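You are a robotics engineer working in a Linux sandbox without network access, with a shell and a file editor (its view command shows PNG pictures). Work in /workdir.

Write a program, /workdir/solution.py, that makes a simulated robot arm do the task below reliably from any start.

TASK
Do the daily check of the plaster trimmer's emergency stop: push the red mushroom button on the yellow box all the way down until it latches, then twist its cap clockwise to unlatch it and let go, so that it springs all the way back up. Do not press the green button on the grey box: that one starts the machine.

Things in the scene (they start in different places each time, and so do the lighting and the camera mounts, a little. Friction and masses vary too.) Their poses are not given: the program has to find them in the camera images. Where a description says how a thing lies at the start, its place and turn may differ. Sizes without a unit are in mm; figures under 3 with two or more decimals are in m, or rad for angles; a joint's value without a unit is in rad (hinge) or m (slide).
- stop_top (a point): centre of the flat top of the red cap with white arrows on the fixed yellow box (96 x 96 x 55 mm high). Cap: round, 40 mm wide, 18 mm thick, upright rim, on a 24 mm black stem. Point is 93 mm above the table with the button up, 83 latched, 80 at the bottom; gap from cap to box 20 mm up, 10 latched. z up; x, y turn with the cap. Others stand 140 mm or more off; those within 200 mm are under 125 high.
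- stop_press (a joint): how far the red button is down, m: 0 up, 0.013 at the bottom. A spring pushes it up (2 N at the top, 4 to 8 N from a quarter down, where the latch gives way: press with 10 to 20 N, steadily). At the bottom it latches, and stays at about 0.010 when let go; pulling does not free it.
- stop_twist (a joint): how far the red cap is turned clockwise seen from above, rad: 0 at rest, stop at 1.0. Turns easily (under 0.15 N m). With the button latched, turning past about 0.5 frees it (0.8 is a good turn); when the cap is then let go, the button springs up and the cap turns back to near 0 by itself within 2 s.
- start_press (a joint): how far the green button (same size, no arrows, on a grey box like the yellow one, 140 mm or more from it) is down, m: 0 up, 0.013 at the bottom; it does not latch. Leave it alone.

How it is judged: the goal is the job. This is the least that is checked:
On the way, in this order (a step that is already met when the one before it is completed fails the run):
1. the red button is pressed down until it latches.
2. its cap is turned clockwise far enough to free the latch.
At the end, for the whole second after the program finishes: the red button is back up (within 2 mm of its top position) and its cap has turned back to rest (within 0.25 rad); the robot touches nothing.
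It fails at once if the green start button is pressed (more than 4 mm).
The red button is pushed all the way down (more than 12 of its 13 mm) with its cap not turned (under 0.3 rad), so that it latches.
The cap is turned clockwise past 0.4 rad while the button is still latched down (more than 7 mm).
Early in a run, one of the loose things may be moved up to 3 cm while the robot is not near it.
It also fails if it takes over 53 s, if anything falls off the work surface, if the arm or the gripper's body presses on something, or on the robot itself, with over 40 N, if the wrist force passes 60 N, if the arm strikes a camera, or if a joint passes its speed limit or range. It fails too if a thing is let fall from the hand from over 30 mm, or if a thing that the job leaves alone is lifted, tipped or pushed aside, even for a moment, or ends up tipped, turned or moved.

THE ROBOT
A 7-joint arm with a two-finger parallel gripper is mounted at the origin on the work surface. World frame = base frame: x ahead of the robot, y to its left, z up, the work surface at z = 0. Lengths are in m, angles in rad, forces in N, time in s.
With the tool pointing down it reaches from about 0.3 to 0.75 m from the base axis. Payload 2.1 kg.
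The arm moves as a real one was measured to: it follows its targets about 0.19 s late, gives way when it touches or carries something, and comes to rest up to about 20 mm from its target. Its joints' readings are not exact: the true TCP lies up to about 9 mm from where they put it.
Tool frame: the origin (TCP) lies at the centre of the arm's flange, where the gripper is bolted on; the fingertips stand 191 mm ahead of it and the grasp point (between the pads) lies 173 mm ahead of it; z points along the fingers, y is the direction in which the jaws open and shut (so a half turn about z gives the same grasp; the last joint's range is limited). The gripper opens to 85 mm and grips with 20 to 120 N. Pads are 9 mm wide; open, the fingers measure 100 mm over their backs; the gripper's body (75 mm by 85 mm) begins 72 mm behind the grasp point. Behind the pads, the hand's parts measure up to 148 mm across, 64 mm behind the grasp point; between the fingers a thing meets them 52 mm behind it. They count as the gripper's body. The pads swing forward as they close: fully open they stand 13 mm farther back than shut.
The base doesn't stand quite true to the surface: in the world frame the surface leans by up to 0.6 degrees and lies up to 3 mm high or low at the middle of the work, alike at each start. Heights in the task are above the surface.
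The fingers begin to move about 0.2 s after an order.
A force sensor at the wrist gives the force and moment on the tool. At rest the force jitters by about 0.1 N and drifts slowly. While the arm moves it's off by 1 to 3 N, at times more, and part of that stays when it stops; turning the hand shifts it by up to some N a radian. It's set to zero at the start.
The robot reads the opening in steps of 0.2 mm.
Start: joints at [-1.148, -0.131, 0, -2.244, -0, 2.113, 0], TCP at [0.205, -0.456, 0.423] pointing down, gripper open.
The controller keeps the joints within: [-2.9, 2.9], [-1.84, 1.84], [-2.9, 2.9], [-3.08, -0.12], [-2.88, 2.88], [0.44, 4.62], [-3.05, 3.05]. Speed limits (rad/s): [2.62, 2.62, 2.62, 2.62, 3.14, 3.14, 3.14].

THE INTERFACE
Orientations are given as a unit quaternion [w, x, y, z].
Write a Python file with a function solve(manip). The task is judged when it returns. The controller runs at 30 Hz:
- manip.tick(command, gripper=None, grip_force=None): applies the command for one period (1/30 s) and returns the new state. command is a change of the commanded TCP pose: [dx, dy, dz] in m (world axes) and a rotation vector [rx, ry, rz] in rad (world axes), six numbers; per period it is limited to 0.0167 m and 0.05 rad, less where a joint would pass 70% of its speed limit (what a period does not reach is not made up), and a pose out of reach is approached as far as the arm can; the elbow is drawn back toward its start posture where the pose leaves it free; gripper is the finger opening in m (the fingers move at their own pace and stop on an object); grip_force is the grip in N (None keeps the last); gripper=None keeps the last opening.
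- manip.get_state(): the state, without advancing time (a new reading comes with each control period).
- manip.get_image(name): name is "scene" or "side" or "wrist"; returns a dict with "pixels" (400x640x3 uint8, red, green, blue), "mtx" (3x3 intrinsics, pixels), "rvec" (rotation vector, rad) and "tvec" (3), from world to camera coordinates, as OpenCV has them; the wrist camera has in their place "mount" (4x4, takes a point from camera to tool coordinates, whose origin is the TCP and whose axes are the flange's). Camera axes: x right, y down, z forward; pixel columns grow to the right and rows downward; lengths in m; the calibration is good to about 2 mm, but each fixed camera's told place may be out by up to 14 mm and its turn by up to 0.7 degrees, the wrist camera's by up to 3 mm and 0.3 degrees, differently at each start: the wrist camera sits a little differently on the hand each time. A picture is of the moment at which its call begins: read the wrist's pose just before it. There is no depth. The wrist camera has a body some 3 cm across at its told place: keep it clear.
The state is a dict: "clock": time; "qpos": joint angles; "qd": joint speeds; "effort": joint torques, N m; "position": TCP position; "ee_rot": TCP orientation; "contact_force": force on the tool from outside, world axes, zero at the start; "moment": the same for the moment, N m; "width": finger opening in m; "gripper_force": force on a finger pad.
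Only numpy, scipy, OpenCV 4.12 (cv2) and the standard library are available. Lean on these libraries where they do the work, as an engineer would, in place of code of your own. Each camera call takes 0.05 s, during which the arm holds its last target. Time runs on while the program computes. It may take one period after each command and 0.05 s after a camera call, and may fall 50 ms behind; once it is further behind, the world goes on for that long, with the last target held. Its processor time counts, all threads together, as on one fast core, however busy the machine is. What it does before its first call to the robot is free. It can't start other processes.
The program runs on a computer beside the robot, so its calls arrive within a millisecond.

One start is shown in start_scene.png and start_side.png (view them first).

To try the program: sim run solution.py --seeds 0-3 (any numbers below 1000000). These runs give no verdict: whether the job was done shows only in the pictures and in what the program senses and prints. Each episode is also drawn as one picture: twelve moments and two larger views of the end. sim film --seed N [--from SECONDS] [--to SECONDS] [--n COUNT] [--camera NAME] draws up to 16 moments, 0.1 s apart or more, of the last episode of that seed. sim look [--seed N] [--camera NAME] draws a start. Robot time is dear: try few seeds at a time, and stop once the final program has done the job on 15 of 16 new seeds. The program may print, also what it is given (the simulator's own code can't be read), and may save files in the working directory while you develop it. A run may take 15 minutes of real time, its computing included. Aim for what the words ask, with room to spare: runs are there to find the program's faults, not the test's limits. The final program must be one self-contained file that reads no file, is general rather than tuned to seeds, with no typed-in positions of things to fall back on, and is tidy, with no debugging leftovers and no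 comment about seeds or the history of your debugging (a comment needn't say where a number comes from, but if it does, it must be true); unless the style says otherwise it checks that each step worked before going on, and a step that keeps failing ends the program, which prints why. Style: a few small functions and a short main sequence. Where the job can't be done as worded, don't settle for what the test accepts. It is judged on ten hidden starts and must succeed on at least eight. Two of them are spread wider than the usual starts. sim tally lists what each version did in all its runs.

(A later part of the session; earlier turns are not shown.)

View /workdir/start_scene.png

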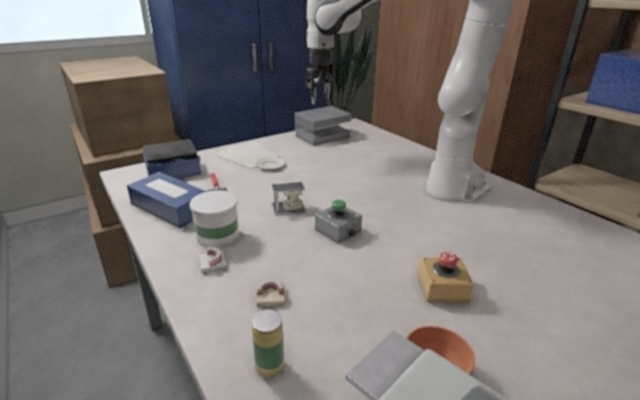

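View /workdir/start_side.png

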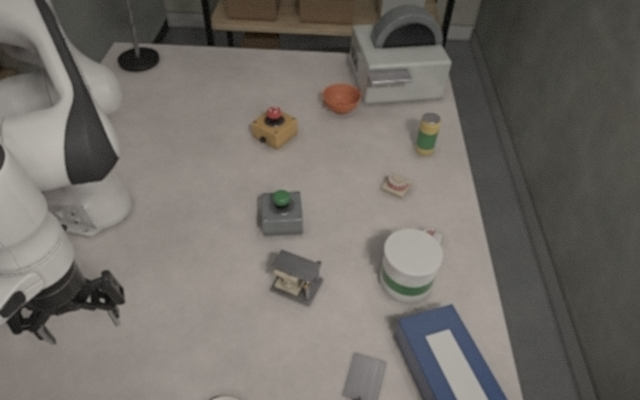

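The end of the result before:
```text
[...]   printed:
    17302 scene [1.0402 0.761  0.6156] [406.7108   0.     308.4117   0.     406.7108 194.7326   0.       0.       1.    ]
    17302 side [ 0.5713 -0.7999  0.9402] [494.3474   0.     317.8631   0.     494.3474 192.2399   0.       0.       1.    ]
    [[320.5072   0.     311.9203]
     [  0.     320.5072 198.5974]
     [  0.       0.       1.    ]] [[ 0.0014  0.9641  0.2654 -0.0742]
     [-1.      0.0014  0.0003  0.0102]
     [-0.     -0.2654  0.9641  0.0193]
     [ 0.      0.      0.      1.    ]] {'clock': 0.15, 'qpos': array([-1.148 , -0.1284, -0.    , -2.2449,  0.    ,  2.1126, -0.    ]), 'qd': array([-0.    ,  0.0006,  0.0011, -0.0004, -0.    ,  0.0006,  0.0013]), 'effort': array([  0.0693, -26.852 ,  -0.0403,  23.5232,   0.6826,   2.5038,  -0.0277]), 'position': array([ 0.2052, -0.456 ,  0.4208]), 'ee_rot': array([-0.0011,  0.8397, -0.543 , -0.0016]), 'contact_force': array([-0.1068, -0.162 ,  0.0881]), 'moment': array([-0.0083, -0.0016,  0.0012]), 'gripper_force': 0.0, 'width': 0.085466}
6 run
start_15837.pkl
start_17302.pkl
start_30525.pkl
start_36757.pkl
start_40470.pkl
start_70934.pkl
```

```bash
cd /workdir; cat > t1.py <<'E'
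import numpy as np, pickle, cv2, glob
np.set_printoptions(precision=3,suppress=True,linewidth=150)
tiles=[]
for f in sorted(glob.glob('data/start_*.pkl')):
    d=pickle.load(open(f,'rb')); row=[]
    for n in('scene','side'):
        im=d[n]; hsv=cv2.cvtColor(im['pixels'],cv2.COLOR_RGB2HSV); h,s,v=cv2.split(hsv)
        red=(((h<7)|(h>168))&(s>90)&(v>40)).astype('u1'); yel=((h>13)&(h<35)&(s>80)&(v>50))
        N,L,st,c=cv2.connectedComponentsWithStats(cv2.morphologyEx(red,cv2.MORPH_CLOSE,np.ones((3,3))))
        R=cv2.Rodrigues(np.array(im['rvec']))[0];o=-R.T@np.ravel(im['tvec']);best=None
        for i in range(1,N):
            if st[i,4]<15: continue
            r=R.T@np.linalg.solve(im['mtx'],[*c[i],1]);p=o+r*(0.086-o[2])/r[2]
            a=np.linspace(0,6.28,36,endpoint=False);P=np.c_[p[0]+.04*np.cos(a),p[1]+.04*np.sin(a),a*0+.055]
            u=cv2.projectPoints(P,np.array(im['rvec']),np.array(im['tvec']),np.array(im['mtx']),None)[0][:,0].round().astype(int).clip(0,[639,399])
            y=yel[u[:,1],u[:,0]].mean(); z=(R@(p-o))[2]
            print(f[11:16],n,p,st[i,4],'size',round(2*np.sqrt(st[i,4]/np.pi)*z/im['mtx'][0][0],3),'yel',round(y,2),np.median(hsv[L==i],0),np.median(hsv[u[:,1],u[:,0]],0))
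            if best is None or y>best[0]:best=(y,c[i])
        row.append(cv2.resize(cv2.getRectSubPix(im['pixels'],(70,70),tuple(best[1]+[0,10])),None,fx=3.5,fy=3.5,interpolation=cv2.INTER_CUBIC))
    tiles.append(np.vstack(row))
cv2.imwrite('pics/t.png',np.hstack(tiles)[...,::-1])
E
python3 t1.py
```

View /workdir/pics/t.png

```text
15837 scene [0.533 0.341 0.086] 74 size 0.02 yel 0.31 [  2. 100. 102.] [ 17.   76.5 151.5]
15837 scene [0.56  0.516 0.086] 1530 size 0.075 yel 0.0 [  6. 130. 112.] [  7.  119.5 125. ]
15837 side [0.513 0.453 0.086] 29 size 0.019 yel 0.0 [  7. 140.  97.] [  8.   89.5 136. ]
15837 side [0.525 0.324 0.086] 104 size 0.033 yel 0.81 [  3.  106.5 110.5] [ 17.  103.  124.5]
17302 scene [ 0.66  -0.385  0.086] 24 size 0.017 yel 0.0 [  0.  104.   90.5] [111.   51.  100.5]
17302 scene [0.437 0.103 0.086] 96 size 0.028 yel 0.83 [  2.  110.  115.5] [ 22.  99. 147.]
17302 scene [0.557 0.46  0.086] 223 size 0.029 yel 0.0 [  6. 164. 106.] [  8.5  38.  164.5]
17302 side [0.532 0.397 0.086] 278 size 0.055 yel 0.0 [  6. 165.  96.] [  7.  142.  113.5]
17302 side [0.423 0.092 0.086] 63 size 0.022 yel 0.22 [  4. 119.  86.] [ 20.   70.  169.5]
30525 scene [ 0.645 -0.293  0.086] 30 size 0.018 yel 0.0 [179.  105.5  97. ] [ 10.    7.  140.5]
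30525 scene [ 0.601 -0.163  0.086] 74 size 0.027 yel 0.75 [  2.  113.5 111.5] [ 22.  95. 141.]
30525 scene [0.845 0.217 0.086] 16 size 0.008 yel 0.0 [  5.5 102.5  63.5] [ 15.    8.  155.5]
30525 side [ 0.575 -0.223  0.086] 216 size 0.034 yel 0.83 [  3. 115. 126.] [ 21. 106. 147.]
36757 scene [ 0.664 -0.274  0.086] 23 size 0.016 yel 0.0 [ 0. 99. 91.] [  9.    7.5 145. ]
36757 scene [0.497 0.254 0.086] 136 size 0.029 yel 0.81 [  2. 109. 118.] [ 17.  102.5 150.5]
36757 side [0.49  0.215 0.086] 66 size 0.024 yel 0.67 [  4.  123.5  85.5] [ 16.  100.5 130. ]
36757 side [ 0.619 -0.465  0.086] 107 size 0.02 yel 0.0 [  2. 126.  94.] [ 14.  25. 133.]
40470 scene [ 0.676 -0.349  0.086] 32 size 0.02 yel 0.0 [  1.  104.5 109. ] [ 23.   18.  145.5]
40470 scene [ 0.594 -0.276  0.086] 80 size 0.031 yel 0.81 [  2.  116.  120.5] [ 18. 107. 155.]
40470 side [ 0.584 -0.313  0.086] 211 size 0.031 yel 0.81 [  3. 113. 101.] [ 17. 106. 136.]
70934 scene [0.533 0.122 0.086] 51 size 0.019 yel 0.67 [  2.  98. 123.] [ 22.   89.5 148. ]
70934 side [0.534 0.107 0.086] 98 size 0.028 yel 0.72 [  3.  121.5  97. ] [ 20.   96.5 152.5]
70934 side [ 0.619 -0.465  0.086] 112 size 0.02 yel 0.0 [  2. 111. 110.] [ 15.  26. 123.]
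```

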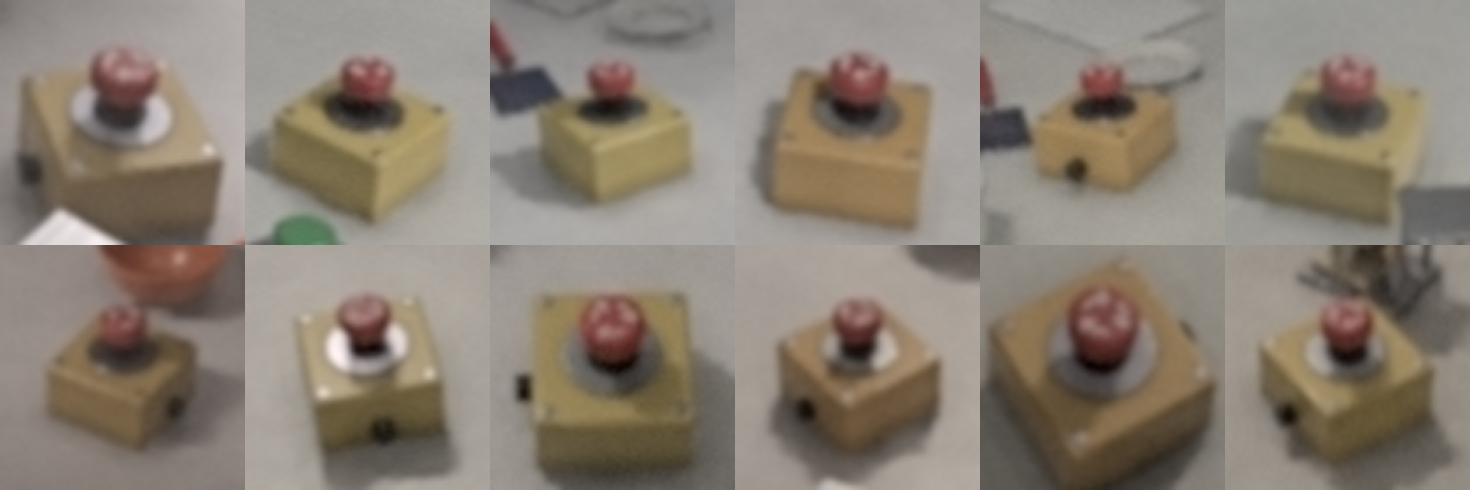

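```bash
cd /workdir; cat > probe2.py <<'E'
import numpy as np, pickle, cv2
from scipy.spatial.transform import Rotation as Rot
np.set_printoptions(precision=4,suppress=True,linewidth=150)
def down(y): return Rot.from_euler('xz',[np.pi,y])
def solve(m):
    im=m.get_image('side');hsv=cv2.cvtColor(im['pixels'],cv2.COLOR_RGB2HSV); h,s,v=cv2.split(hsv)
    red=(((h<7)|(h>168))&(s>80)&(v>40)).astype('u1'); yel=((h>12)&(h<35)&(s>60)&(v>50))
    N,L,st,c=cv2.connectedComponentsWithStats(cv2.morphologyEx(red,cv2.MORPH_CLOSE,np.ones((3,3))))
    R=cv2.Rodrigues(np.array(im['rvec']))[0];o=-R.T@np.ravel(im['tvec']);best=None
    for i in range(1,N):
        if st[i,4]<30: continue
        r=R.T@np.linalg.solve(im['mtx'],[*c[i],1]);p=o+r*(0.086-o[2])/r[2]
        a=np.linspace(0,6.28,36,endpoint=False);P=np.c_[p[0]+.04*np.cos(a),p[1]+.04*np.sin(a),a*0+.055]
        u=cv2.projectPoints(P,np.array(im['rvec']),np.array(im['tvec']),np.array(im['mtx']),None)[0][:,0].round().astype(int).clip(0,[639,399])
        y=yel[u[:,1],u[:,0]].mean()
        if best is None or y>best[0]:best=(y,p)
    p=best[1];print(best)
    s=m.get_state();ref=[np.array(s['position']),Rot.from_quat(s['ee_rot'],scalar_first=True)];log=[];pics=[]
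    def go(P,yaw,T,g=None,hold=1.0):
        n=int(T*30);dp=P-ref[0];dr=(down(yaw)*ref[1].inv()).as_rotvec();u=np.linspace(0,1,n+1);w=np.r_[np.diff(u*u*(3-2*u)),np.zeros(int(hold*30))]
        for k in w:
            s=m.tick(np.r_[dp,dr]*k,g);ref[0]=ref[0]+dp*k;ref[1]=Rot.from_rotvec(dr*k)*ref[1];log.append((ref[0],ref[1].as_quat(),s))
        print(s['clock'],'err',s['position']-P,(Rot.from_quat(s['ee_rot'],scalar_first=True)*ref[1].inv()).as_rotvec(),s['contact_force'],s['qpos'])
    def pic(): pics.append((m.get_state(),m.get_image('wrist')))
    yaw=np.arctan2(p[1],p[0])
    go(np.r_[p[:2],.42],yaw,3);pic()
    go(np.r_[p[:2],.33],yaw-.8,1.5);pic()
    go(np.r_[p[:2],.33],yaw+.8,2);pic()
    go(np.r_[p[:2],.33],yaw,1.5);pic()
    go(np.r_[p[:2],.33],yaw,.5,0);pic()
    for d in np.eye(3):
        go(np.r_[p[:2],.33]+.02*d,yaw,2,hold=.5);go(np.r_[p[:2],.33],yaw,2,hold=.5)
    pickle.dump((log,pics),open(f'/workdir/data/p2_{int(p[1]*1000)}.pkl','wb'))
E
sim run probe2.py --seeds 3-4; ls data
cat > t2.py <<'E'
import numpy as np, pickle, cv2, glob
rows=[]
for f in sorted(glob.glob('data/p2_*')):
    log,pics=pickle.load(open(f,'rb')); rows.append(np.vstack([pics[i][1]['pixels'] for i in(0,2,4)]))
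cv2.imwrite('pics/t.png',np.hstack(rows)[...,::-1])
E
python3 t2.py; python3 -c "import matplotlib"
```

View /workdir/pics/t.png

```text
seed 3: ran (30.1 s)
  peaks (forces smoothed over 0.04 s; joint_speed as a share of its limit): {'wrist_N': 0.5, 'joint_speed': 0.36}
  printed:
    (np.float64(0.8611111111111112), array([ 0.5843, -0.3124,  0.086 ]))
    4.05 err [-0.0038  0.0016 -0.0044] [-0.0075 -0.0156 -0.0026] [-1.0183  0.3564 -0.0699] [-0.607   0.3474  0.1334 -1.6463 -0.0493  2.0076  0.0322]
    6.6 err [-0.0004 -0.0016 -0.001 ] [-0.0039  0.0152  0.0239] [ 0.0335 -0.0394  0.0403] [-0.4824  0.4478 -0.0118 -1.7129 -0.0067  2.1493  0.7778]
    9.65 err [ 0.0001 -0.0002 -0.0003] [ 0.0065  0.0072 -0.0195] [-1.8073 -0.1489 -0.3534] [-0.593   0.4487  0.1166 -1.7141 -0.0574  2.1499 -0.7455]
    12.2 err [-0.0004 -0.0015 -0.0018] [-0.0002  0.0122  0.023 ] [-1.1416  0.3092 -0.4395] [-0.4692  0.4487 -0.0271 -1.7141  0.0067  2.1521 -0.0293]
    13.75 err [-0.0004 -0.0015 -0.0017] [-0.0003  0.0121  0.0214] [-0.9423  0.3453 -0.2822] [-0.4692  0.4487 -0.0271 -1.714   0.0067  2.1521 -0.0277]
    16.3 err [-0.0069 -0.0004 -0.0022] [-0.0033 -0.0023  0.0193] [-0.7346  0.1053  0.0171] [-0.4685  0.4804 -0.0161 -1.6682  0.0067  2.1521 -0.0146]
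    18.8 err [ 0.0068 -0.0012 -0.0064] [0.003  0.0091 0.0137] [-0.6419  0.2008 -0.193 ] [-0.4738  0.4727 -0.016  -1.689   0.0066  2.1522 -0.0145]
    21.3 err [ 0.0042 -0.0063 -0.0063] [0.0068 0.0102 0.0178] [-0.8417  0.0724 -0.193 ] [-0.4611  0.4455 -0.0099 -1.7312  0.0067  2.1644 -0.0007]
    23.8 err [-0.0008  0.0039 -0.006 ] [0.0048 0.0103 0.0011] [-0.5532  0.4761 -0.209 ] [-0.4739  0.4454 -0.0142 -1.7307  0.0067  2.1648 -0.0006]
    26.3 err [ 0.0025  0.002  -0.0099] [-0.0079 -0.0139  0.0011] [-0.7953  0.3938 -0.4516] [-0.4741  0.4315 -0.0142 -1.7149  0.0067  2.1624 -0.0007]
    28.8 err [ 0.0018  0.0023 -0.0001] [-0.0003  0.0006  0.0008] [-0.7032  0.1766  0.0091] [-0.4743  0.4448 -0.0141 -1.718   0.0067  2.1623 -0.0007]
seed 4: ran (30.1 s)
  peaks (forces smoothed over 0.04 s; joint_speed as a share of its limit): {'wrist_N': 1.01, 'joint_speed': 0.37}
  printed:
    (np.float64(0.8333333333333334), array([0.5255, 0.3254, 0.086 ]))
    4.05 err [-0.0016 -0.0014 -0.0065] [ 0.001  -0.0192 -0.0053] [ 4.8425 -0.5484 -0.1726] [ 0.2133  0.2286  0.369  -1.8384 -0.104   2.0664  0.0724]
    6.6 err [ 0.0013 -0.0013 -0.0012] [-0.0153  0.0045  0.0206] [ 2.6809 -1.2553  0.3919] [ 0.4708  0.3214  0.0876 -1.91   -0.0482  2.2179  0.8082]
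    9.65 err [ 0.0003  0.0003 -0.0004] [-0.0018  0.0103 -0.02  ] [6.1224 1.4491 0.1859] [ 0.433   0.3214  0.1305 -1.9104 -0.0465  2.219  -0.7492]
    12.2 err [ 0.0015 -0.0012 -0.0018] [-0.0112  0.0061  0.0237] [ 5.0465 -0.2934  0.1309] [ 0.5566  0.3214 -0.0049 -1.9104 -0.0061  2.2207 -0.0226]
    13.75 err [ 0.0015 -0.0012 -0.0017] [-0.0111  0.0059  0.0233] [ 5.1115 -0.4042  0.0134] [ 0.5566  0.3213 -0.0049 -1.9103 -0.0062  2.2208 -0.0222]
    16.3 err [-0.0068 -0.0011 -0.0019] [-0.0084 -0.0056  0.0136] [ 4.7367 -0.6119  0.1191] [ 0.5566  0.3476 -0.0153 -1.8738 -0.0061  2.2218 -0.0221]
    18.8 err [ 0.0077  0.0001 -0.0063] [-0.013   0.005   0.0198] [ 5.2017 -0.6757  0.0525] [ 0.5588  0.344  -0.011  -1.8888 -0.0061  2.2218 -0.0221]
    21.3 err [-0.0007 -0.0051 -0.005 ] [-0.0102  0.0031  0.0208] [ 4.754  -0.6394  0.0635] [ 0.5814  0.344  -0.0061 -1.8859 -0.0061  2.2218  0.004 ]
    23.8 err [ 0.0041  0.0058 -0.0063] [-0.0139  0.0043  0.0046] [ 4.7067 -0.4218  0.461 ] [ 0.5723  0.3439 -0.0137 -1.8889 -0.0061  2.2217  0.004 ]
    26.3 err [ 0.0038  0.0056 -0.008 ] [ 0.0003 -0.0177  0.0043] [ 5.1456 -0.1821  0.0988] [ 0.5721  0.3142 -0.0137 -1.8888 -0.0061  2.2182  0.004 ]
    28.8 err [-0.0014  0.0022  0.0006] [-0.0128  0.0032  0.0043] [ 4.9808 -0.692   0.0879] [ 0.5721  0.3162 -0.0137 -1.9116 -0.0062  2.2182  0.004 ]
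seed 3 drawn, picture: /workdir/pics/film_8_3.png
seed 4 drawn, picture: /workdir/pics/film_8_4.png
2 run
p2_-312.pkl
p2_325.pkl
start_15837.pkl
start_17302.pkl
start_30525.pkl
start_36757.pkl
start_40470.pkl
start_70934.pkl
Traceback (most recent call last):
  File "<string>", line 1, in <module>
    import matplotlib
ModuleNotFoundError: No module named 'matplotlib'
```

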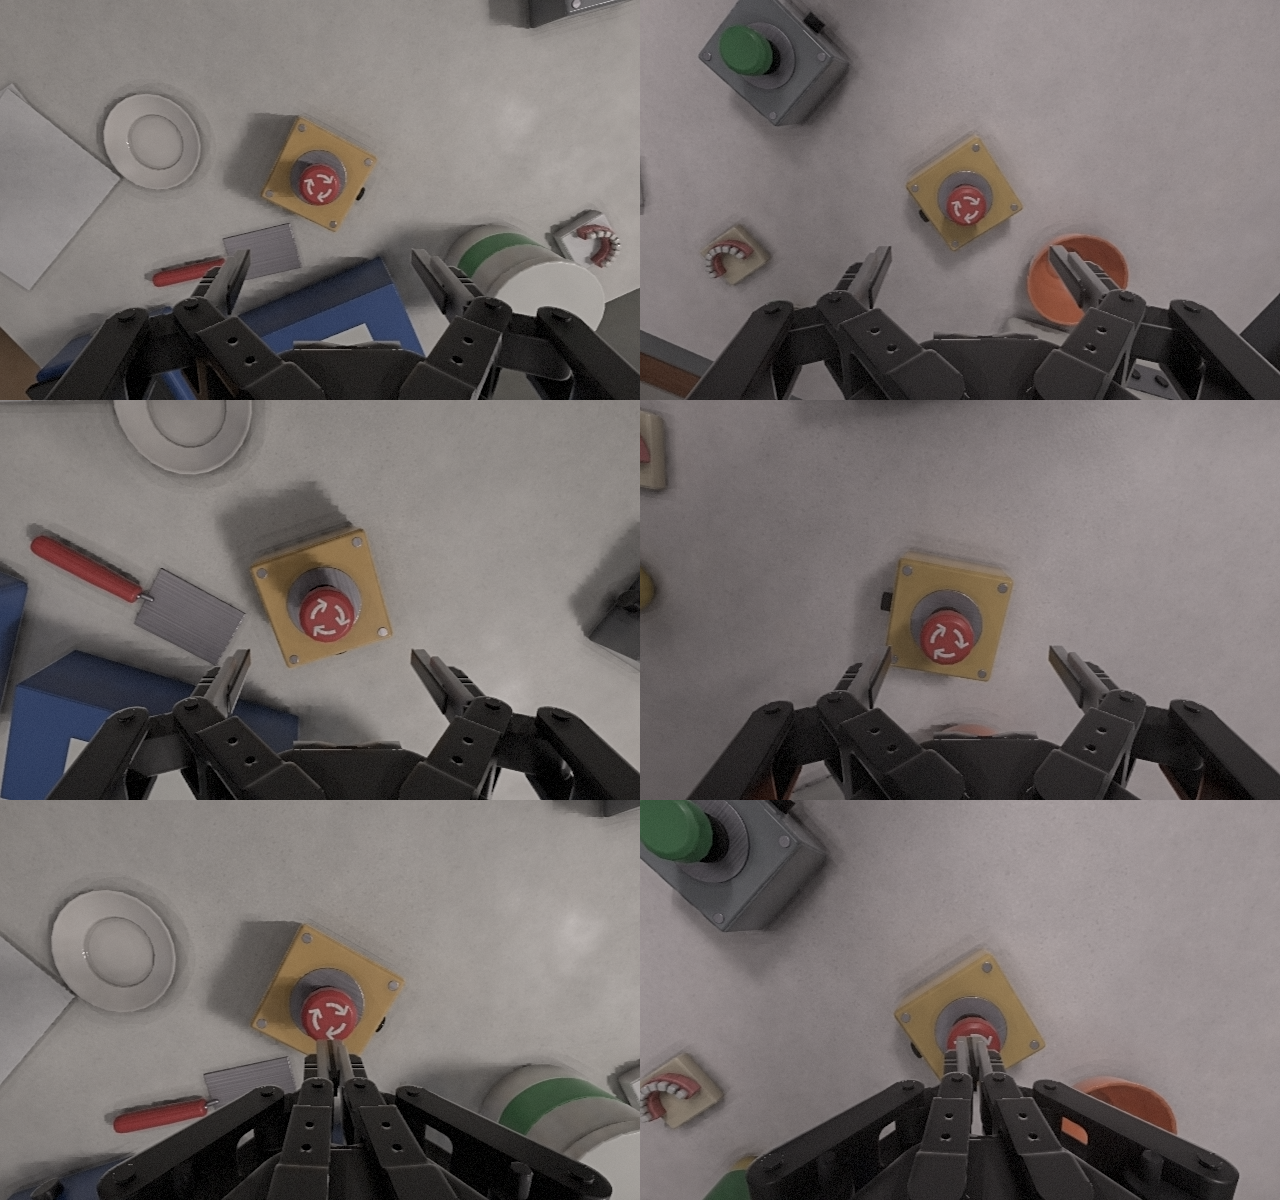

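```bash
cd /workdir; cat > t3.py <<'E'
import numpy as np, pickle, cv2, glob
from scipy.spatial.transform import Rotation as Rot
from scipy.optimize import least_squares
np.set_printoptions(precision=4,suppress=True,linewidth=150)
a=np.linspace(0,2*np.pi,48,endpoint=False);C=np.c_[np.cos(a),np.sin(a),0*a]
rows=[]
for f in sorted(glob.glob('data/p2_*')):
    log,pics=pickle.load(open(f,'rb'));row=[];A=[];b=[]
    for s,im in pics[:4]:
        T=np.eye(4);T[:3,:3]=Rot.from_quat(s['ee_rot'],scalar_first=True).as_matrix();T[:3,3]=s['position'];W=np.linalg.inv(T@im['mount']);P=im['mtx']@W[:3]
        x=im['pixels'].astype('f4');x/=np.median(x[::4,::4],(0,1));r,g,bb=cv2.split(x);red=(r-2*g+bb)/(r+g+bb+.3)
        cs=cv2.findContours((red>.15).astype('u1'),cv2.RETR_EXTERNAL,cv2.CHAIN_APPROX_NONE)[0]
        c=min([c for c in cs if len(c)>60],key=lambda c:np.linalg.norm(c.mean((0,1))-[320,210]))[:,0]
        def pr(X): u=X@P[:,:3].T+P[:,3];return u[:,:2]/u[:,2:]
        M=np.r_[C*.02,C*.02-[0,0,.018]];sup=(c@C[:,:2].T).max(0)+.1
        res=lambda p:(pr(M+p)@C[:,:2].T).max(0)-sup
        o=least_squares(res,np.r_[s['position'][:2],.093]);o2=least_squares(lambda p:res(np.r_[p,.093]),s['position'][:2])
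        print(o.x,o.fun.std(),o2.x,o2.fun.mean(),o2.fun.std())
        cc=c.mean(0).round();t=cv2.resize(cv2.getRectSubPix(im['pixels'],(75,75),tuple(cc)),None,fx=5,fy=5,interpolation=cv2.INTER_CUBIC)
        for u in c: cv2.circle(t,tuple(((u-cc+37.5)*5).astype(int)),1,(0,0,255),-1)
        for u in pr(M+o.x): cv2.circle(t,tuple(((u-cc+37.5)*5).astype(int)),1,(0,255,0),-1)
        row.append(t)
    rows.append(np.hstack(row))
cv2.imwrite('pics/t.png',np.vstack(rows)[...,::-1])
for r,q,s in log[700:860:4]: print(round(s['clock'],2),r,s['position'],s['contact_force'])
E
python3 t3.py
```

View /workdir/pics/t.png

```text
[ 0.5866 -0.3173  0.0694] 0.41459762628960584 [ 0.5812 -0.315 ] 1.4949074096254489 0.4378637147238999
[ 0.5823 -0.3188  0.0771] 0.8438347576445595 [ 0.5802 -0.314 ] 1.9022927038914668 0.8684306159057971
[ 0.5883 -0.3081  0.0744] 0.7877886910299549 [ 0.5828 -0.3108] 2.191637364220559 0.8204316417859358
[ 0.5878 -0.3146  0.0748] 0.8917478024985646 [ 0.5822 -0.3128] 2.1533076266131403 0.9286638194967122
[0.5544 0.3453 0.0517] 0.6392490542873757 [0.544  0.3372] 2.4832734109365435 0.6814458980854611
[0.5538 0.3385 0.0644] 1.0533086196669663 [0.5423 0.3375] 3.244598374033263 1.119325003299392
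[0.5446 0.3509 0.0651] 1.0027559193925193 [0.5417 0.34  ] 3.118360740697812 1.0611416759155263
[0.5515 0.3473 0.0643] 0.9442884605241226 [0.5424 0.339 ] 3.222407350261385 1.0091729284851483
23.67 [0.5255 0.3254 0.33  ] [0.5295 0.3313 0.3237] [ 4.77   -0.4704  0.0587]
23.8 [0.5255 0.3254 0.33  ] [0.5295 0.3313 0.3237] [ 4.7067 -0.4218  0.461 ]
23.93 [0.5255 0.3254 0.3303] [0.5295 0.3313 0.3237] [ 4.7915 -0.5725  0.2953]
24.07 [0.5255 0.3254 0.331 ] [0.5296 0.3313 0.3238] [ 5.0577 -0.4244  0.3771]
24.2 [0.5255 0.3254 0.3321] [0.5296 0.3313 0.3242] [ 4.8613 -0.4608 -0.0358]
24.33 [0.5255 0.3254 0.3335] [0.5295 0.3313 0.325 ] [ 4.7136 -0.2604  0.0099]
24.47 [0.5255 0.3254 0.3352] [0.5296 0.3313 0.3262] [ 5.2358 -0.4835 -0.2006]
24.6 [0.5255 0.3254 0.337 ] [0.5296 0.3313 0.3277] [ 4.9141 -0.1195 -0.3827]
24.73 [0.5255 0.3254 0.339 ] [0.5296 0.3313 0.3294] [ 5.2817 -0.3353 -0.1635]
24.87 [0.5255 0.3254 0.341 ] [0.5296 0.3313 0.3311] [ 4.7932 -0.7172 -0.0308]
25.0 [0.5255 0.3254 0.343 ] [0.5296 0.3313 0.3329] [ 4.5049 -0.6906  0.1956]
25.13 [0.5255 0.3254 0.3448] [0.5296 0.3314 0.3347] [ 5.2179 -0.3139 -0.0751]
25.27 [0.5255 0.3254 0.3465] [0.5296 0.3313 0.3364] [ 5.1242 -0.245  -0.284 ]
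25.4 [0.5255 0.3254 0.3479] [0.5296 0.3313 0.3381] [ 4.7833 -0.4789 -0.3138]
25.53 [0.5255 0.3254 0.349 ] [0.5296 0.3313 0.3395] [ 4.8421 -1.0214 -0.3448]
25.67 [0.5255 0.3254 0.3497] [0.5295 0.3312 0.3406] [ 5.1275 -0.6332 -0.185 ]
25.8 [0.5255 0.3254 0.35  ] [0.5294 0.3311 0.3414] [ 4.8623 -0.4478 -0.0345]
25.93 [0.5255 0.3254 0.35  ] [0.5293 0.3311 0.3419] [ 4.8876 -0.6128  0.0548]
26.07 [0.5255 0.3254 0.35  ] [0.5293 0.3311 0.3421] [ 5.078  -0.3157 -0.1767]
26.2 [0.5255 0.3254 0.35  ] [0.5293 0.331  0.342 ] [ 4.932  -0.4113  0.0365]
26.33 [0.5255 0.3254 0.35  ] [0.5293 0.3311 0.342 ] [ 4.9079 -0.4639 -0.0695]
26.47 [0.5255 0.3254 0.3496] [0.5293 0.331  0.342 ] [ 4.9907 -0.3991  0.0462]
26.6 [0.5255 0.3254 0.3488] [0.5293 0.331  0.342 ] [ 4.9662 -0.3712 -0.1117]
26.73 [0.5255 0.3254 0.3476] [0.5293 0.331  0.342 ] [ 4.967  -0.5155  0.0407]
26.87 [0.5255 0.3254 0.3461] [0.5293 0.331  0.342 ] [ 4.9789 -0.1987 -0.0533]
27.0 [0.5255 0.3254 0.3444] [0.529  0.3308 0.3414] [ 5.1623 -0.2112  0.1239]
27.13 [0.5255 0.3254 0.3425] [0.5285 0.3305 0.3404] [ 4.84   -0.0481 -0.0238]
27.27 [0.5255 0.3254 0.3405] [0.5279 0.3301 0.3392] [ 5.0646 -0.3513  0.4142]
27.4 [0.5255 0.3254 0.3385] [0.5272 0.3297 0.338 ] [ 4.9968 -0.2887 -0.1366]
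27.53 [0.5255 0.3254 0.3366] [0.5266 0.3293 0.3368] [ 4.9261 -0.3812  0.2832]
27.67 [0.5255 0.3254 0.3347] [0.526  0.3289 0.3356] [ 4.7614 -0.5055 -0.0424]
27.8 [0.5255 0.3254 0.3331] [0.5254 0.3286 0.3345] [ 4.7787 -0.268   0.2069]
27.93 [0.5255 0.3254 0.3318] [0.5249 0.3282 0.3335] [ 4.9875 -0.3192  0.6288]
28.07 [0.5255 0.3254 0.3308] [0.5245 0.3279 0.3326] [ 4.8293 -0.279   0.0559]
28.2 [0.5255 0.3254 0.3301] [0.5242 0.3277 0.3318] [ 4.7388 -0.5963 -0.0882]
28.33 [0.5255 0.3254 0.33  ] [0.5241 0.3277 0.3311] [ 4.9619 -0.9262  0.0514]
28.47 [0.5255 0.3254 0.33  ] [0.5241 0.3277 0.3307] [ 4.9987 -0.514   0.323 ]
28.6 [0.5255 0.3254 0.33  ] [0.5241 0.3277 0.3307] [ 5.07   -0.6559  0.4084]
28.73 [0.5255 0.3254 0.33  ] [0.5241 0.3277 0.3307] [ 5.0445 -0.7851  0.1805]
```

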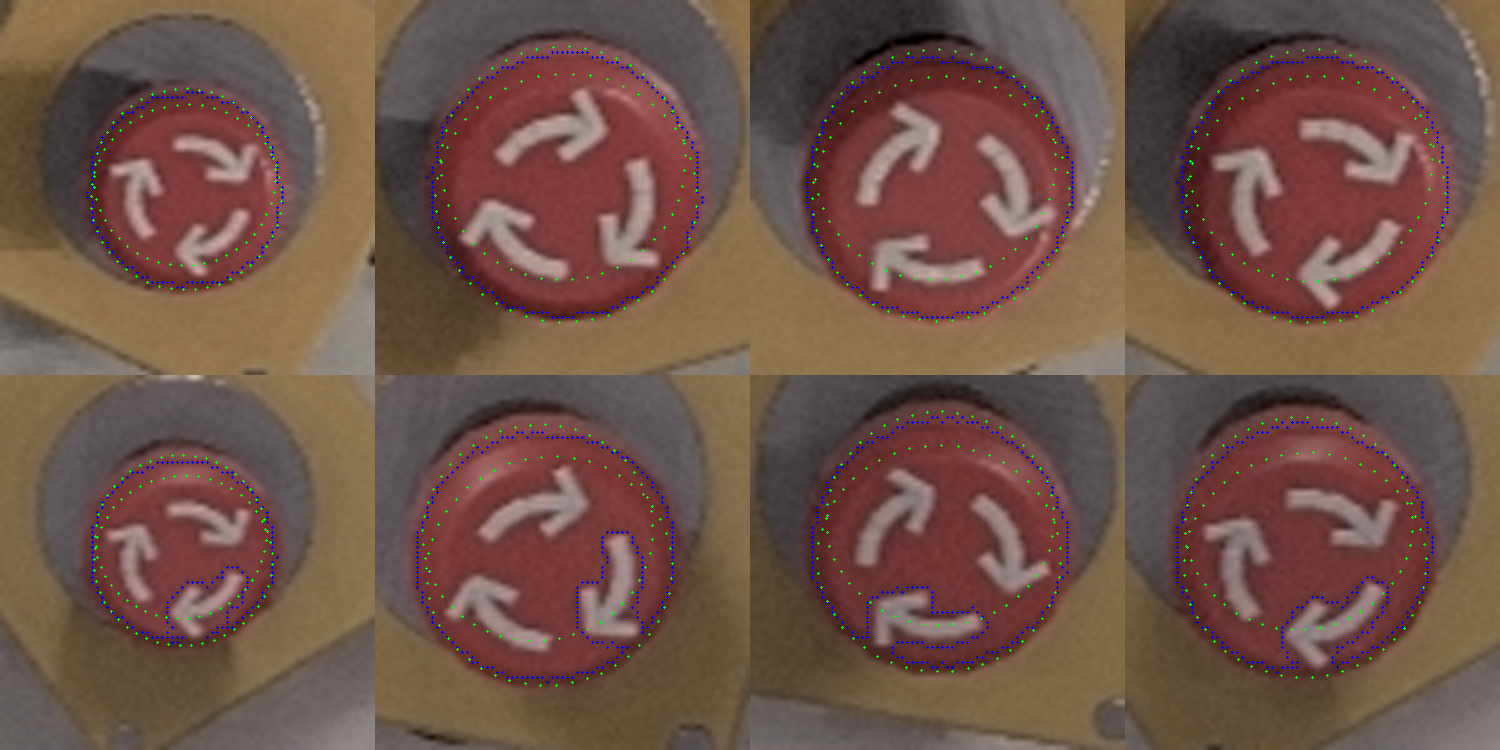

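```bash
cd /workdir; cat > solution.py <<'E'
"""Daily check of the emergency stop: press it until it latches, twist it free, let go."""
from collections import deque

import cv2
import numpy as np
from scipy.spatial.transform import Rotation

# The button. Heights are above the table, with the button up.
BOX_TOP = 0.055
CAP_TOP = 0.093
CAP_MIDDLE = 0.084
CAP_RADIUS = 0.020
STROKE = 0.013
LATCHED_DROP = 0.010

# The robot. "Tip" is the point where the shut fingers end.
DT = 1 / 30
LAG_TICKS = 6
TIP = np.array([0, 0, 0.191])
OPEN = 0.085
TRACKING_GAIN = 2.5         # 1/s
FORCE_LIMIT = 35.0

# The job.
TRAVEL_HEIGHT = 0.24        # of the tip
HOVER_HEIGHT = 0.135        # of the tip
GRIP_DEPTH = 0.016          # of the tip, below where it stood with the button at the bottom
PRESS_FORCES = (15.0, 18.0, 18.0)   # one for each try
GRIP_FORCES = (40.0, 70.0, 70.0)    # one for each try
TWIST = 0.8
LAST_TRY_TIME = 41.0        # a try begun later would not end in time


class StepFailed(Exception):
    """A step did not work; the message says why."""


def tool_rotation(state):
    return Rotation.from_quat(state["ee_rot"], scalar_first=True)


class Arm:
    """Leads the tip along a reference (x, y, z, yaw), with the tool pointing down."""

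    def __init__(self, manip):
        self.manip = manip
        self.state = manip.get_state()
        x_axis = tool_rotation(self.state).apply([1, 0, 0])
        start = np.r_[self.tip, np.arctan2(x_axis[1], x_axis[0])]
        self.references = deque([start] * LAG_TICKS, maxlen=LAG_TICKS)

    @property
    def reference(self):
        return self.references[-1]

    @property
    def tip(self):
        return self.state["position"] + tool_rotation(self.state).apply(TIP)

    @property
    def force(self):
        return np.asarray(self.state["contact_force"])

    def step(self, reference, track=(1, 1, 1)):
        """Run one period. Along the tracked axes, feedback works off the joints' friction."""
        command = reference - self.reference
        error = np.clip(self.references[0][:3] - self.tip, -0.01, 0.01)
        command[:3] += TRACKING_GAIN * DT * error * track
        self.references.append(reference)
        self.state = self.manip.tick(np.r_[command[:3], 0, 0, command[3]])

    def hold(self, seconds, gripper=None, grip_force=None):
        """Keep the target for a while; return the mean force."""
        forces = []
        for _ in range(round(seconds / DT)):
            self.state = self.manip.tick(np.zeros(6), gripper, grip_force)
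            self.references.append(self.reference)
            forces.append(self.force)
        return np.mean(forces, axis=0)

    def glide(self, xy, z, yaw, seconds, track=(1, 1, 1)):
        """Move smoothly, on an arc about the base."""
        start = self.reference
        a, b = complex(*start[:2]), complex(*xy)
        limit = max(FORCE_LIMIT, np.linalg.norm(self.force) + 10)
        for t in np.linspace(0, 1, round(seconds / DT) + 1)[1:]:
            share = t * t * (3 - 2 * t)
            place = a * (b / a) ** share
            rest = start[2:] + share * ([z, yaw] - start[2:])
            self.step(np.r_[place.real, place.imag, rest], track)
            if np.linalg.norm(self.force) > limit:
                raise StepFailed("the hand met too great a force")

    def move(self, xy, z, yaw, seconds, tolerance=0.004):
        """Glide to a free pose and wait until the tip rests there."""
        self.glide(xy, z, yaw, seconds)
        errors = deque(maxlen=LAG_TICKS + 2)
        for _ in range(round(2.0 / DT)):
            self.step(self.reference)
            errors.append(np.linalg.norm(self.reference[:3] - self.tip))
            if len(errors) == errors.maxlen and max(errors) < tolerance:
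                return
        if errors[-1] > 3 * tolerance:
            raise StepFailed(f"the hand stopped {errors[-1] * 1000:.0f} mm from its goal")

    def lift(self, z, seconds):
        """Rise straight out of a contact, where feedback would only add to the load."""
        self.glide(self.reference[:2], z, self.reference[3], seconds, track=(1, 1, 0))


class View:
    """A picture, white-balanced on the table, and its camera's projection."""

    def __init__(self, manip, name):
        state = manip.get_state()
        image = manip.get_image(name)
        self.tool = tool_rotation(state).as_matrix()
        if name == "wrist":
            pose = np.r_[np.c_[self.tool, state["position"]], [[0, 0, 0, 1]]]
            extrinsics = np.linalg.inv(pose @ image["mount"])[:3]
        else:
            extrinsics = np.c_[cv2.Rodrigues(np.asarray(image["rvec"]))[0], image["tvec"]]
        self.projection = image["mtx"] @ extrinsics
        self.eye = -extrinsics[:, :3].T @ extrinsics[:, 3]
        pixels = image["pixels"].astype(np.float32)
        self.rgb = pixels / np.median(pixels[::8, ::8], axis=(0, 1))

    def plan(self, xy, z, reach, cell):
        """Top view of the level z around xy: its colours, and each cell's offset as x + iy."""
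        n = round(reach / cell)
        to_world = [[cell, 0, xy[0] - n * cell], [0, cell, xy[1] - n * cell], [0, 0, z], [0, 0, 1]]
        rgb = cv2.warpPerspective(self.rgb, self.projection @ to_world, (2 * n + 1, 2 * n + 1),
                                  flags=cv2.INTER_LINEAR | cv2.WARP_INVERSE_MAP)
        return rgb, grid(n, cell)


def grid(n, cell):
    axis = np.arange(-n, n + 1) * cell
    return axis + 1j * axis[:, None]


def is_red(rgb):
    r, g, b = cv2.split(rgb)
    return (r - 2 * g + b > 0.1 * (r + g + b + 0.3)) & (r > b)


def is_yellow(rgb):
    hue, saturation, value = cv2.split(cv2.cvtColor(rgb, cv2.COLOR_RGB2HSV))
    return (hue > 25) & (hue < 75) & (saturation > 0.18) & (value > 0.25)


def spot_button(view):
    """Best match for a red disc above a yellow ring in the arm's reach: (score 0..1, xy)."""
    cell = 0.005
    radius = np.abs(grid(10, cell))
    score = 1.0
    for colour, z, shape in ((is_red, CAP_MIDDLE, radius < CAP_RADIUS),
                             (is_yellow, BOX_TOP, (radius > 0.034) & (radius < 0.047))):
        rgb, places = view.plan((0, 0), z, 0.8, cell)
        score = score * cv2.filter2D(colour(rgb).astype(np.float32), -1, shape / shape.sum())
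    best = places.flat[np.argmax(score)]
    return score.max(), np.array([best.real, best.imag])


def cap_centre(view, xy):
    """Where the line of sight through the middle of the cap near xy cuts the level CAP_MIDDLE."""
    reach, cell = 0.036, 0.0004
    red = is_red(view.plan(xy, CAP_MIDDLE, reach, cell)[0]).astype(np.uint8)
    red = cv2.morphologyEx(red, cv2.MORPH_OPEN, np.ones((3, 3)))
    outlines = cv2.findContours(red, cv2.RETR_EXTERNAL, cv2.CHAIN_APPROX_SIMPLE)[0]
    outlines = [c for c in outlines if cv2.contourArea(c) * cell ** 2 > 0.1 * CAP_RADIUS ** 2]
    if outlines:
        m = cv2.moments(cv2.convexHull(np.vstack(outlines)))
        if 0.65 < m["m00"] * cell ** 2 / (np.pi * CAP_RADIUS ** 2) < 1.4:
            return xy - reach + cell * np.array([m["m10"], m["m01"]]) / m["m00"]
    raise StepFailed("the wrist camera does not see the whole red cap")


def cap_pose(view, axis, camera_shift):
    """The cap's drop below its top position, by parallax, and the angle of its three arrows."""
    shift = view.tool[:2, :2] @ camera_shift
    seen_axis = axis - shift
    seen = cap_centre(view, seen_axis)
    slope = (seen - view.eye[:2]) / (view.eye[2] - CAP_MIDDLE)
    drop = (seen_axis - seen) @ slope / (slope @ slope)
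    rgb, offsets = view.plan(seen_axis, CAP_TOP - drop, CAP_RADIUS, 0.0004)
    face = np.abs(offsets) < 0.016
    light = rgb[face, 1] - rgb[face, 1].mean()
    return drop, np.angle(np.sum(light * offsets[face] ** 3)) / 3


class Button:
    """The stop button's axis and its look at rest, from wrist views at several hand turns.

    An error in the camera's mount turns with the hand and the cap does not, so both can be fitted.
    """

    def __init__(self, views, xy):
        seen = np.concatenate([cap_centre(view, xy) for view in views])
        model = np.vstack([np.c_[np.eye(2), view.tool[:2, :2]] for view in views])
        fit = np.linalg.lstsq(model, seen, rcond=None)[0]
        if np.abs(model @ fit - seen).max() > 0.002:
            raise StepFailed("the wrist views disagree about where the cap is")
        self.axis, self.camera_shift = fit[:2], fit[2:]
        self.rest = cap_pose(views[-1], self.axis, self.camera_shift)

    def inspect(self, arm, yaw):
        """Look from above with the hand open; return the cap's drop and its turn from rest."""
        arm.move(self.axis, HOVER_HEIGHT, yaw, 0.2 + abs(yaw - arm.reference[3]))
        pose = cap_pose(View(arm.manip, "wrist"), self.axis, self.camera_shift)
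        drop, turn = np.subtract(pose, self.rest)
        return drop, np.angle(np.exp(-3j * turn)) / 3


def find_button(arm):
    """Go above the fixed cameras' best match and confirm it from the wrist; return its xy."""
    guesses = [spot_button(View(arm.manip, name)) for name in ("scene", "side")]
    for score, xy in sorted(guesses, key=lambda guess: -guess[0]):
        if score < 0.05:
            continue
        xy = xy * min(1, 0.68 / np.linalg.norm(xy))
        seconds = 1.2 + 2.2 * np.linalg.norm(xy - arm.tip[:2])
        arm.move(xy, TRAVEL_HEIGHT, np.arctan2(xy[1], xy[0]), seconds, tolerance=0.01)
        score, xy = spot_button(View(arm.manip, "wrist"))
        if score > 0.3:
            return xy
    raise StepFailed("no red button on a yellow box was found")


def measure_button(arm, xy, yaw):
    views = []
    for turn, seconds in ((-1.4, 1.4), (-0.7, 0.9), (0.0, 0.9)):
        arm.move(xy, HOVER_HEIGHT, yaw + turn, seconds)
        views.append(View(arm.manip, "wrist"))
    return Button(views, xy)


def push_down(arm, force):
    """Sink until the given force has held steadily; return the tip's height there."""
    unloaded = arm.hold(0.2)[2]
    steady = 0
    for _ in range(round(8.0 / DT)):
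        shortfall = force - (arm.force[2] - unloaded)
        steady = steady + 1 if shortfall < 2.0 else 0
        if steady * DT > 0.5:
            return arm.tip[2]
        if arm.tip[2] < CAP_TOP - STROKE - 0.016:
            break
        speed = np.clip(0.002 * shortfall, -0.02, 0.02)
        arm.step(arm.reference - [0, 0, speed * DT, 0], track=(1, 1, 0))
    raise StepFailed("the fingers did not find the bottom of the button's stroke")


def latch(arm, button, yaw):
    """Press with shut fingers until the cap stays down; return the tip's height at the bottom."""
    for force in PRESS_FORCES:
        arm.hold(0.3, gripper=0.0, grip_force=60.0)
        arm.move(button.axis, CAP_TOP + 0.018, yaw, 0.8, tolerance=0.002)
        bottom = push_down(arm, force)
        arm.lift(HOVER_HEIGHT, 1.0)
        arm.hold(0.7, gripper=OPEN)
        drop, _ = button.inspect(arm, yaw)
        print(f"pressed with {force:.0f} N: the cap stays {drop * 1000:.1f} mm down")
        if drop > LATCHED_DROP / 2:
            return bottom
        if arm.state["clock"] > LAST_TRY_TIME:
            break
    raise StepFailed("the button does not latch")


def unlatch(arm, button, yaw, bottom):
    """Grip the cap's rim, turn it clockwise and let go, until it is back up and at rest."""
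    z = bottom - GRIP_DEPTH
    reason = "no time is left to unlatch the button"
    for force in GRIP_FORCES:
        if arm.state["clock"] > LAST_TRY_TIME:
            break
        arm.move(button.axis, z, yaw, 1.3, tolerance=0.0013)
        arm.hold(1.0, gripper=0.0, grip_force=force)
        if abs(arm.state["width"] - 2 * CAP_RADIUS) < 0.005:
            arm.glide(button.axis, z, yaw - TWIST, 1.5, track=(0, 0, 0))
            arm.hold(0.4)
            reason = "the button does not spring back to rest"
        else:
            reason = "the fingers did not get hold of the cap"
        arm.hold(0.8, gripper=OPEN)
        arm.lift(HOVER_HEIGHT, 1.0)
        drop, turn = button.inspect(arm, yaw)
        print(f"let go: the cap is {drop * 1000:.1f} mm down and turned by {turn:.2f} rad")
        if drop < 0.003 and abs(turn) < 0.25:
            return
    raise StepFailed(reason)


def solve(manip):
    arm = Arm(manip)
    try:
        xy = find_button(arm)
        yaw = np.arctan2(xy[1], xy[0]) + TWIST / 2
        button = measure_button(arm, xy, yaw)
        bottom = latch(arm, button, yaw)
        unlatch(arm, button, yaw, bottom)
        print("done: the emergency stop latched and sprang back")
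    except StepFailed as failure:
        print(f"stopped: {failure}")
        arm.hold(0.6, gripper=OPEN)
        arm.lift(TRAVEL_HEIGHT, 1.5)
E
cat > t4.py <<'E'
import pickle,glob,time
from solution import *
np.set_printoptions(precision=4,suppress=True,linewidth=150)
class M:
    def __init__(s,st,im): s.get_state=lambda:st; s.get_image=lambda n:im
def second(v,xy):
    u=v.projection@np.r_[xy,.084,1];cv2.circle(v.rgb,tuple((u[:2]/u[2]).astype(int)),int(.03*450/u[2]),(1,1,1),-1);return spot_button(v)
if __name__=='__main__':
  for f in sorted(glob.glob('data/start_*')):
    d=pickle.load(open(f,'rb'))
    for n in('scene','side'):
        t=time.process_time();v=View(M(d['s'],d[n]),n);r=spot_button(v);print(f,n,r,round(time.process_time()-t,3),second(v,r[1]))
  for f in sorted(glob.glob('data/p2_*')):
    log,pics=pickle.load(open(f,'rb'));V=[View(M(*p),'wrist') for p in pics]
    s,xy=spot_button(V[0]);b=Button(V[1:4],xy);print(s,xy,b.axis,b.camera_shift,np.array([cap_pose(v,b.axis,b.camera_shift) for v in V[:4]]),second(V[0],xy))
E
python3 t4.py
```

```text
data/start_15837.pkl scene (np.float32(0.03872054), array([0.52, 0.33])) 0.024 (np.float32(0.0), array([-0.8, -0.8]))
data/start_15837.pkl side (np.float32(0.5740741), array([0.525, 0.33 ])) 0.019 (np.float32(0.0006734007), array([0.535, 0.405]))
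data/start_17302.pkl scene (np.float32(0.6976431), array([0.43, 0.1 ])) 0.019 (np.float32(1.0342804e-17), array([0.495, 0.09 ]))
data/start_17302.pkl side (np.float32(0.2909091), array([0.42 , 0.095])) 0.016 (np.float32(2.1641938e-17), array([0.57, 0.36]))
data/start_30525.pkl scene (np.float32(0.5656566), array([ 0.595, -0.17 ])) 0.017 (np.float32(0.0037037039), array([ 0.64, -0.25]))
data/start_30525.pkl side (np.float32(0.6976431), array([ 0.575, -0.225])) 0.018 (np.float32(7.1669516e-17), array([ 0.575, -0.26 ]))
data/start_36757.pkl scene (np.float32(0.70252526), array([0.49, 0.25])) 0.018 (np.float32(0.0016835018), array([-0.62 , -0.065]))
data/start_36757.pkl side (np.float32(0.3872054), array([0.49 , 0.215])) 0.018 (np.float32(8.018428e-18), array([0.38 , 0.785]))
data/start_40470.pkl scene (np.float32(0.72390574), array([ 0.59, -0.29])) 0.021 (np.float32(0.053703703), array([ 0.67, -0.32]))
data/start_40470.pkl side (np.float32(0.6356903), array([ 0.585, -0.31 ])) 0.018 (np.float32(7.4216894e-17), array([ 0.59, -0.3 ]))
data/start_70934.pkl scene (np.float32(0.33333334), array([0.525, 0.115])) 0.017 (np.float32(9.263467e-18), array([ 0.645, -0.33 ]))
data/start_70934.pkl side (np.float32(0.5872054), array([0.535, 0.11 ])) 0.016 (np.float32(3.3613622e-17), array([0.525, 0.08 ]))
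0.8 [ 0.58  -0.315] [ 0.5801 -0.311 ] [0.0032 0.0005] [[-0.0254 -0.2183]
 [-0.0194 -0.3194]
 [-0.0185 -0.3176]
 [-0.0197 -0.2429]] (np.float32(2.4775217e-17), array([ 0.6 , -0.49]))
0.73333335 [0.545 0.335] [0.5409 0.3385] [0.0021 0.0003] [[-0.0126  0.9457]
 [-0.0094  0.8685]
 [-0.0105  0.856 ]
 [-0.0093  0.871 ]] (np.float32(0.0060606063), array([0.55 , 0.425]))
```

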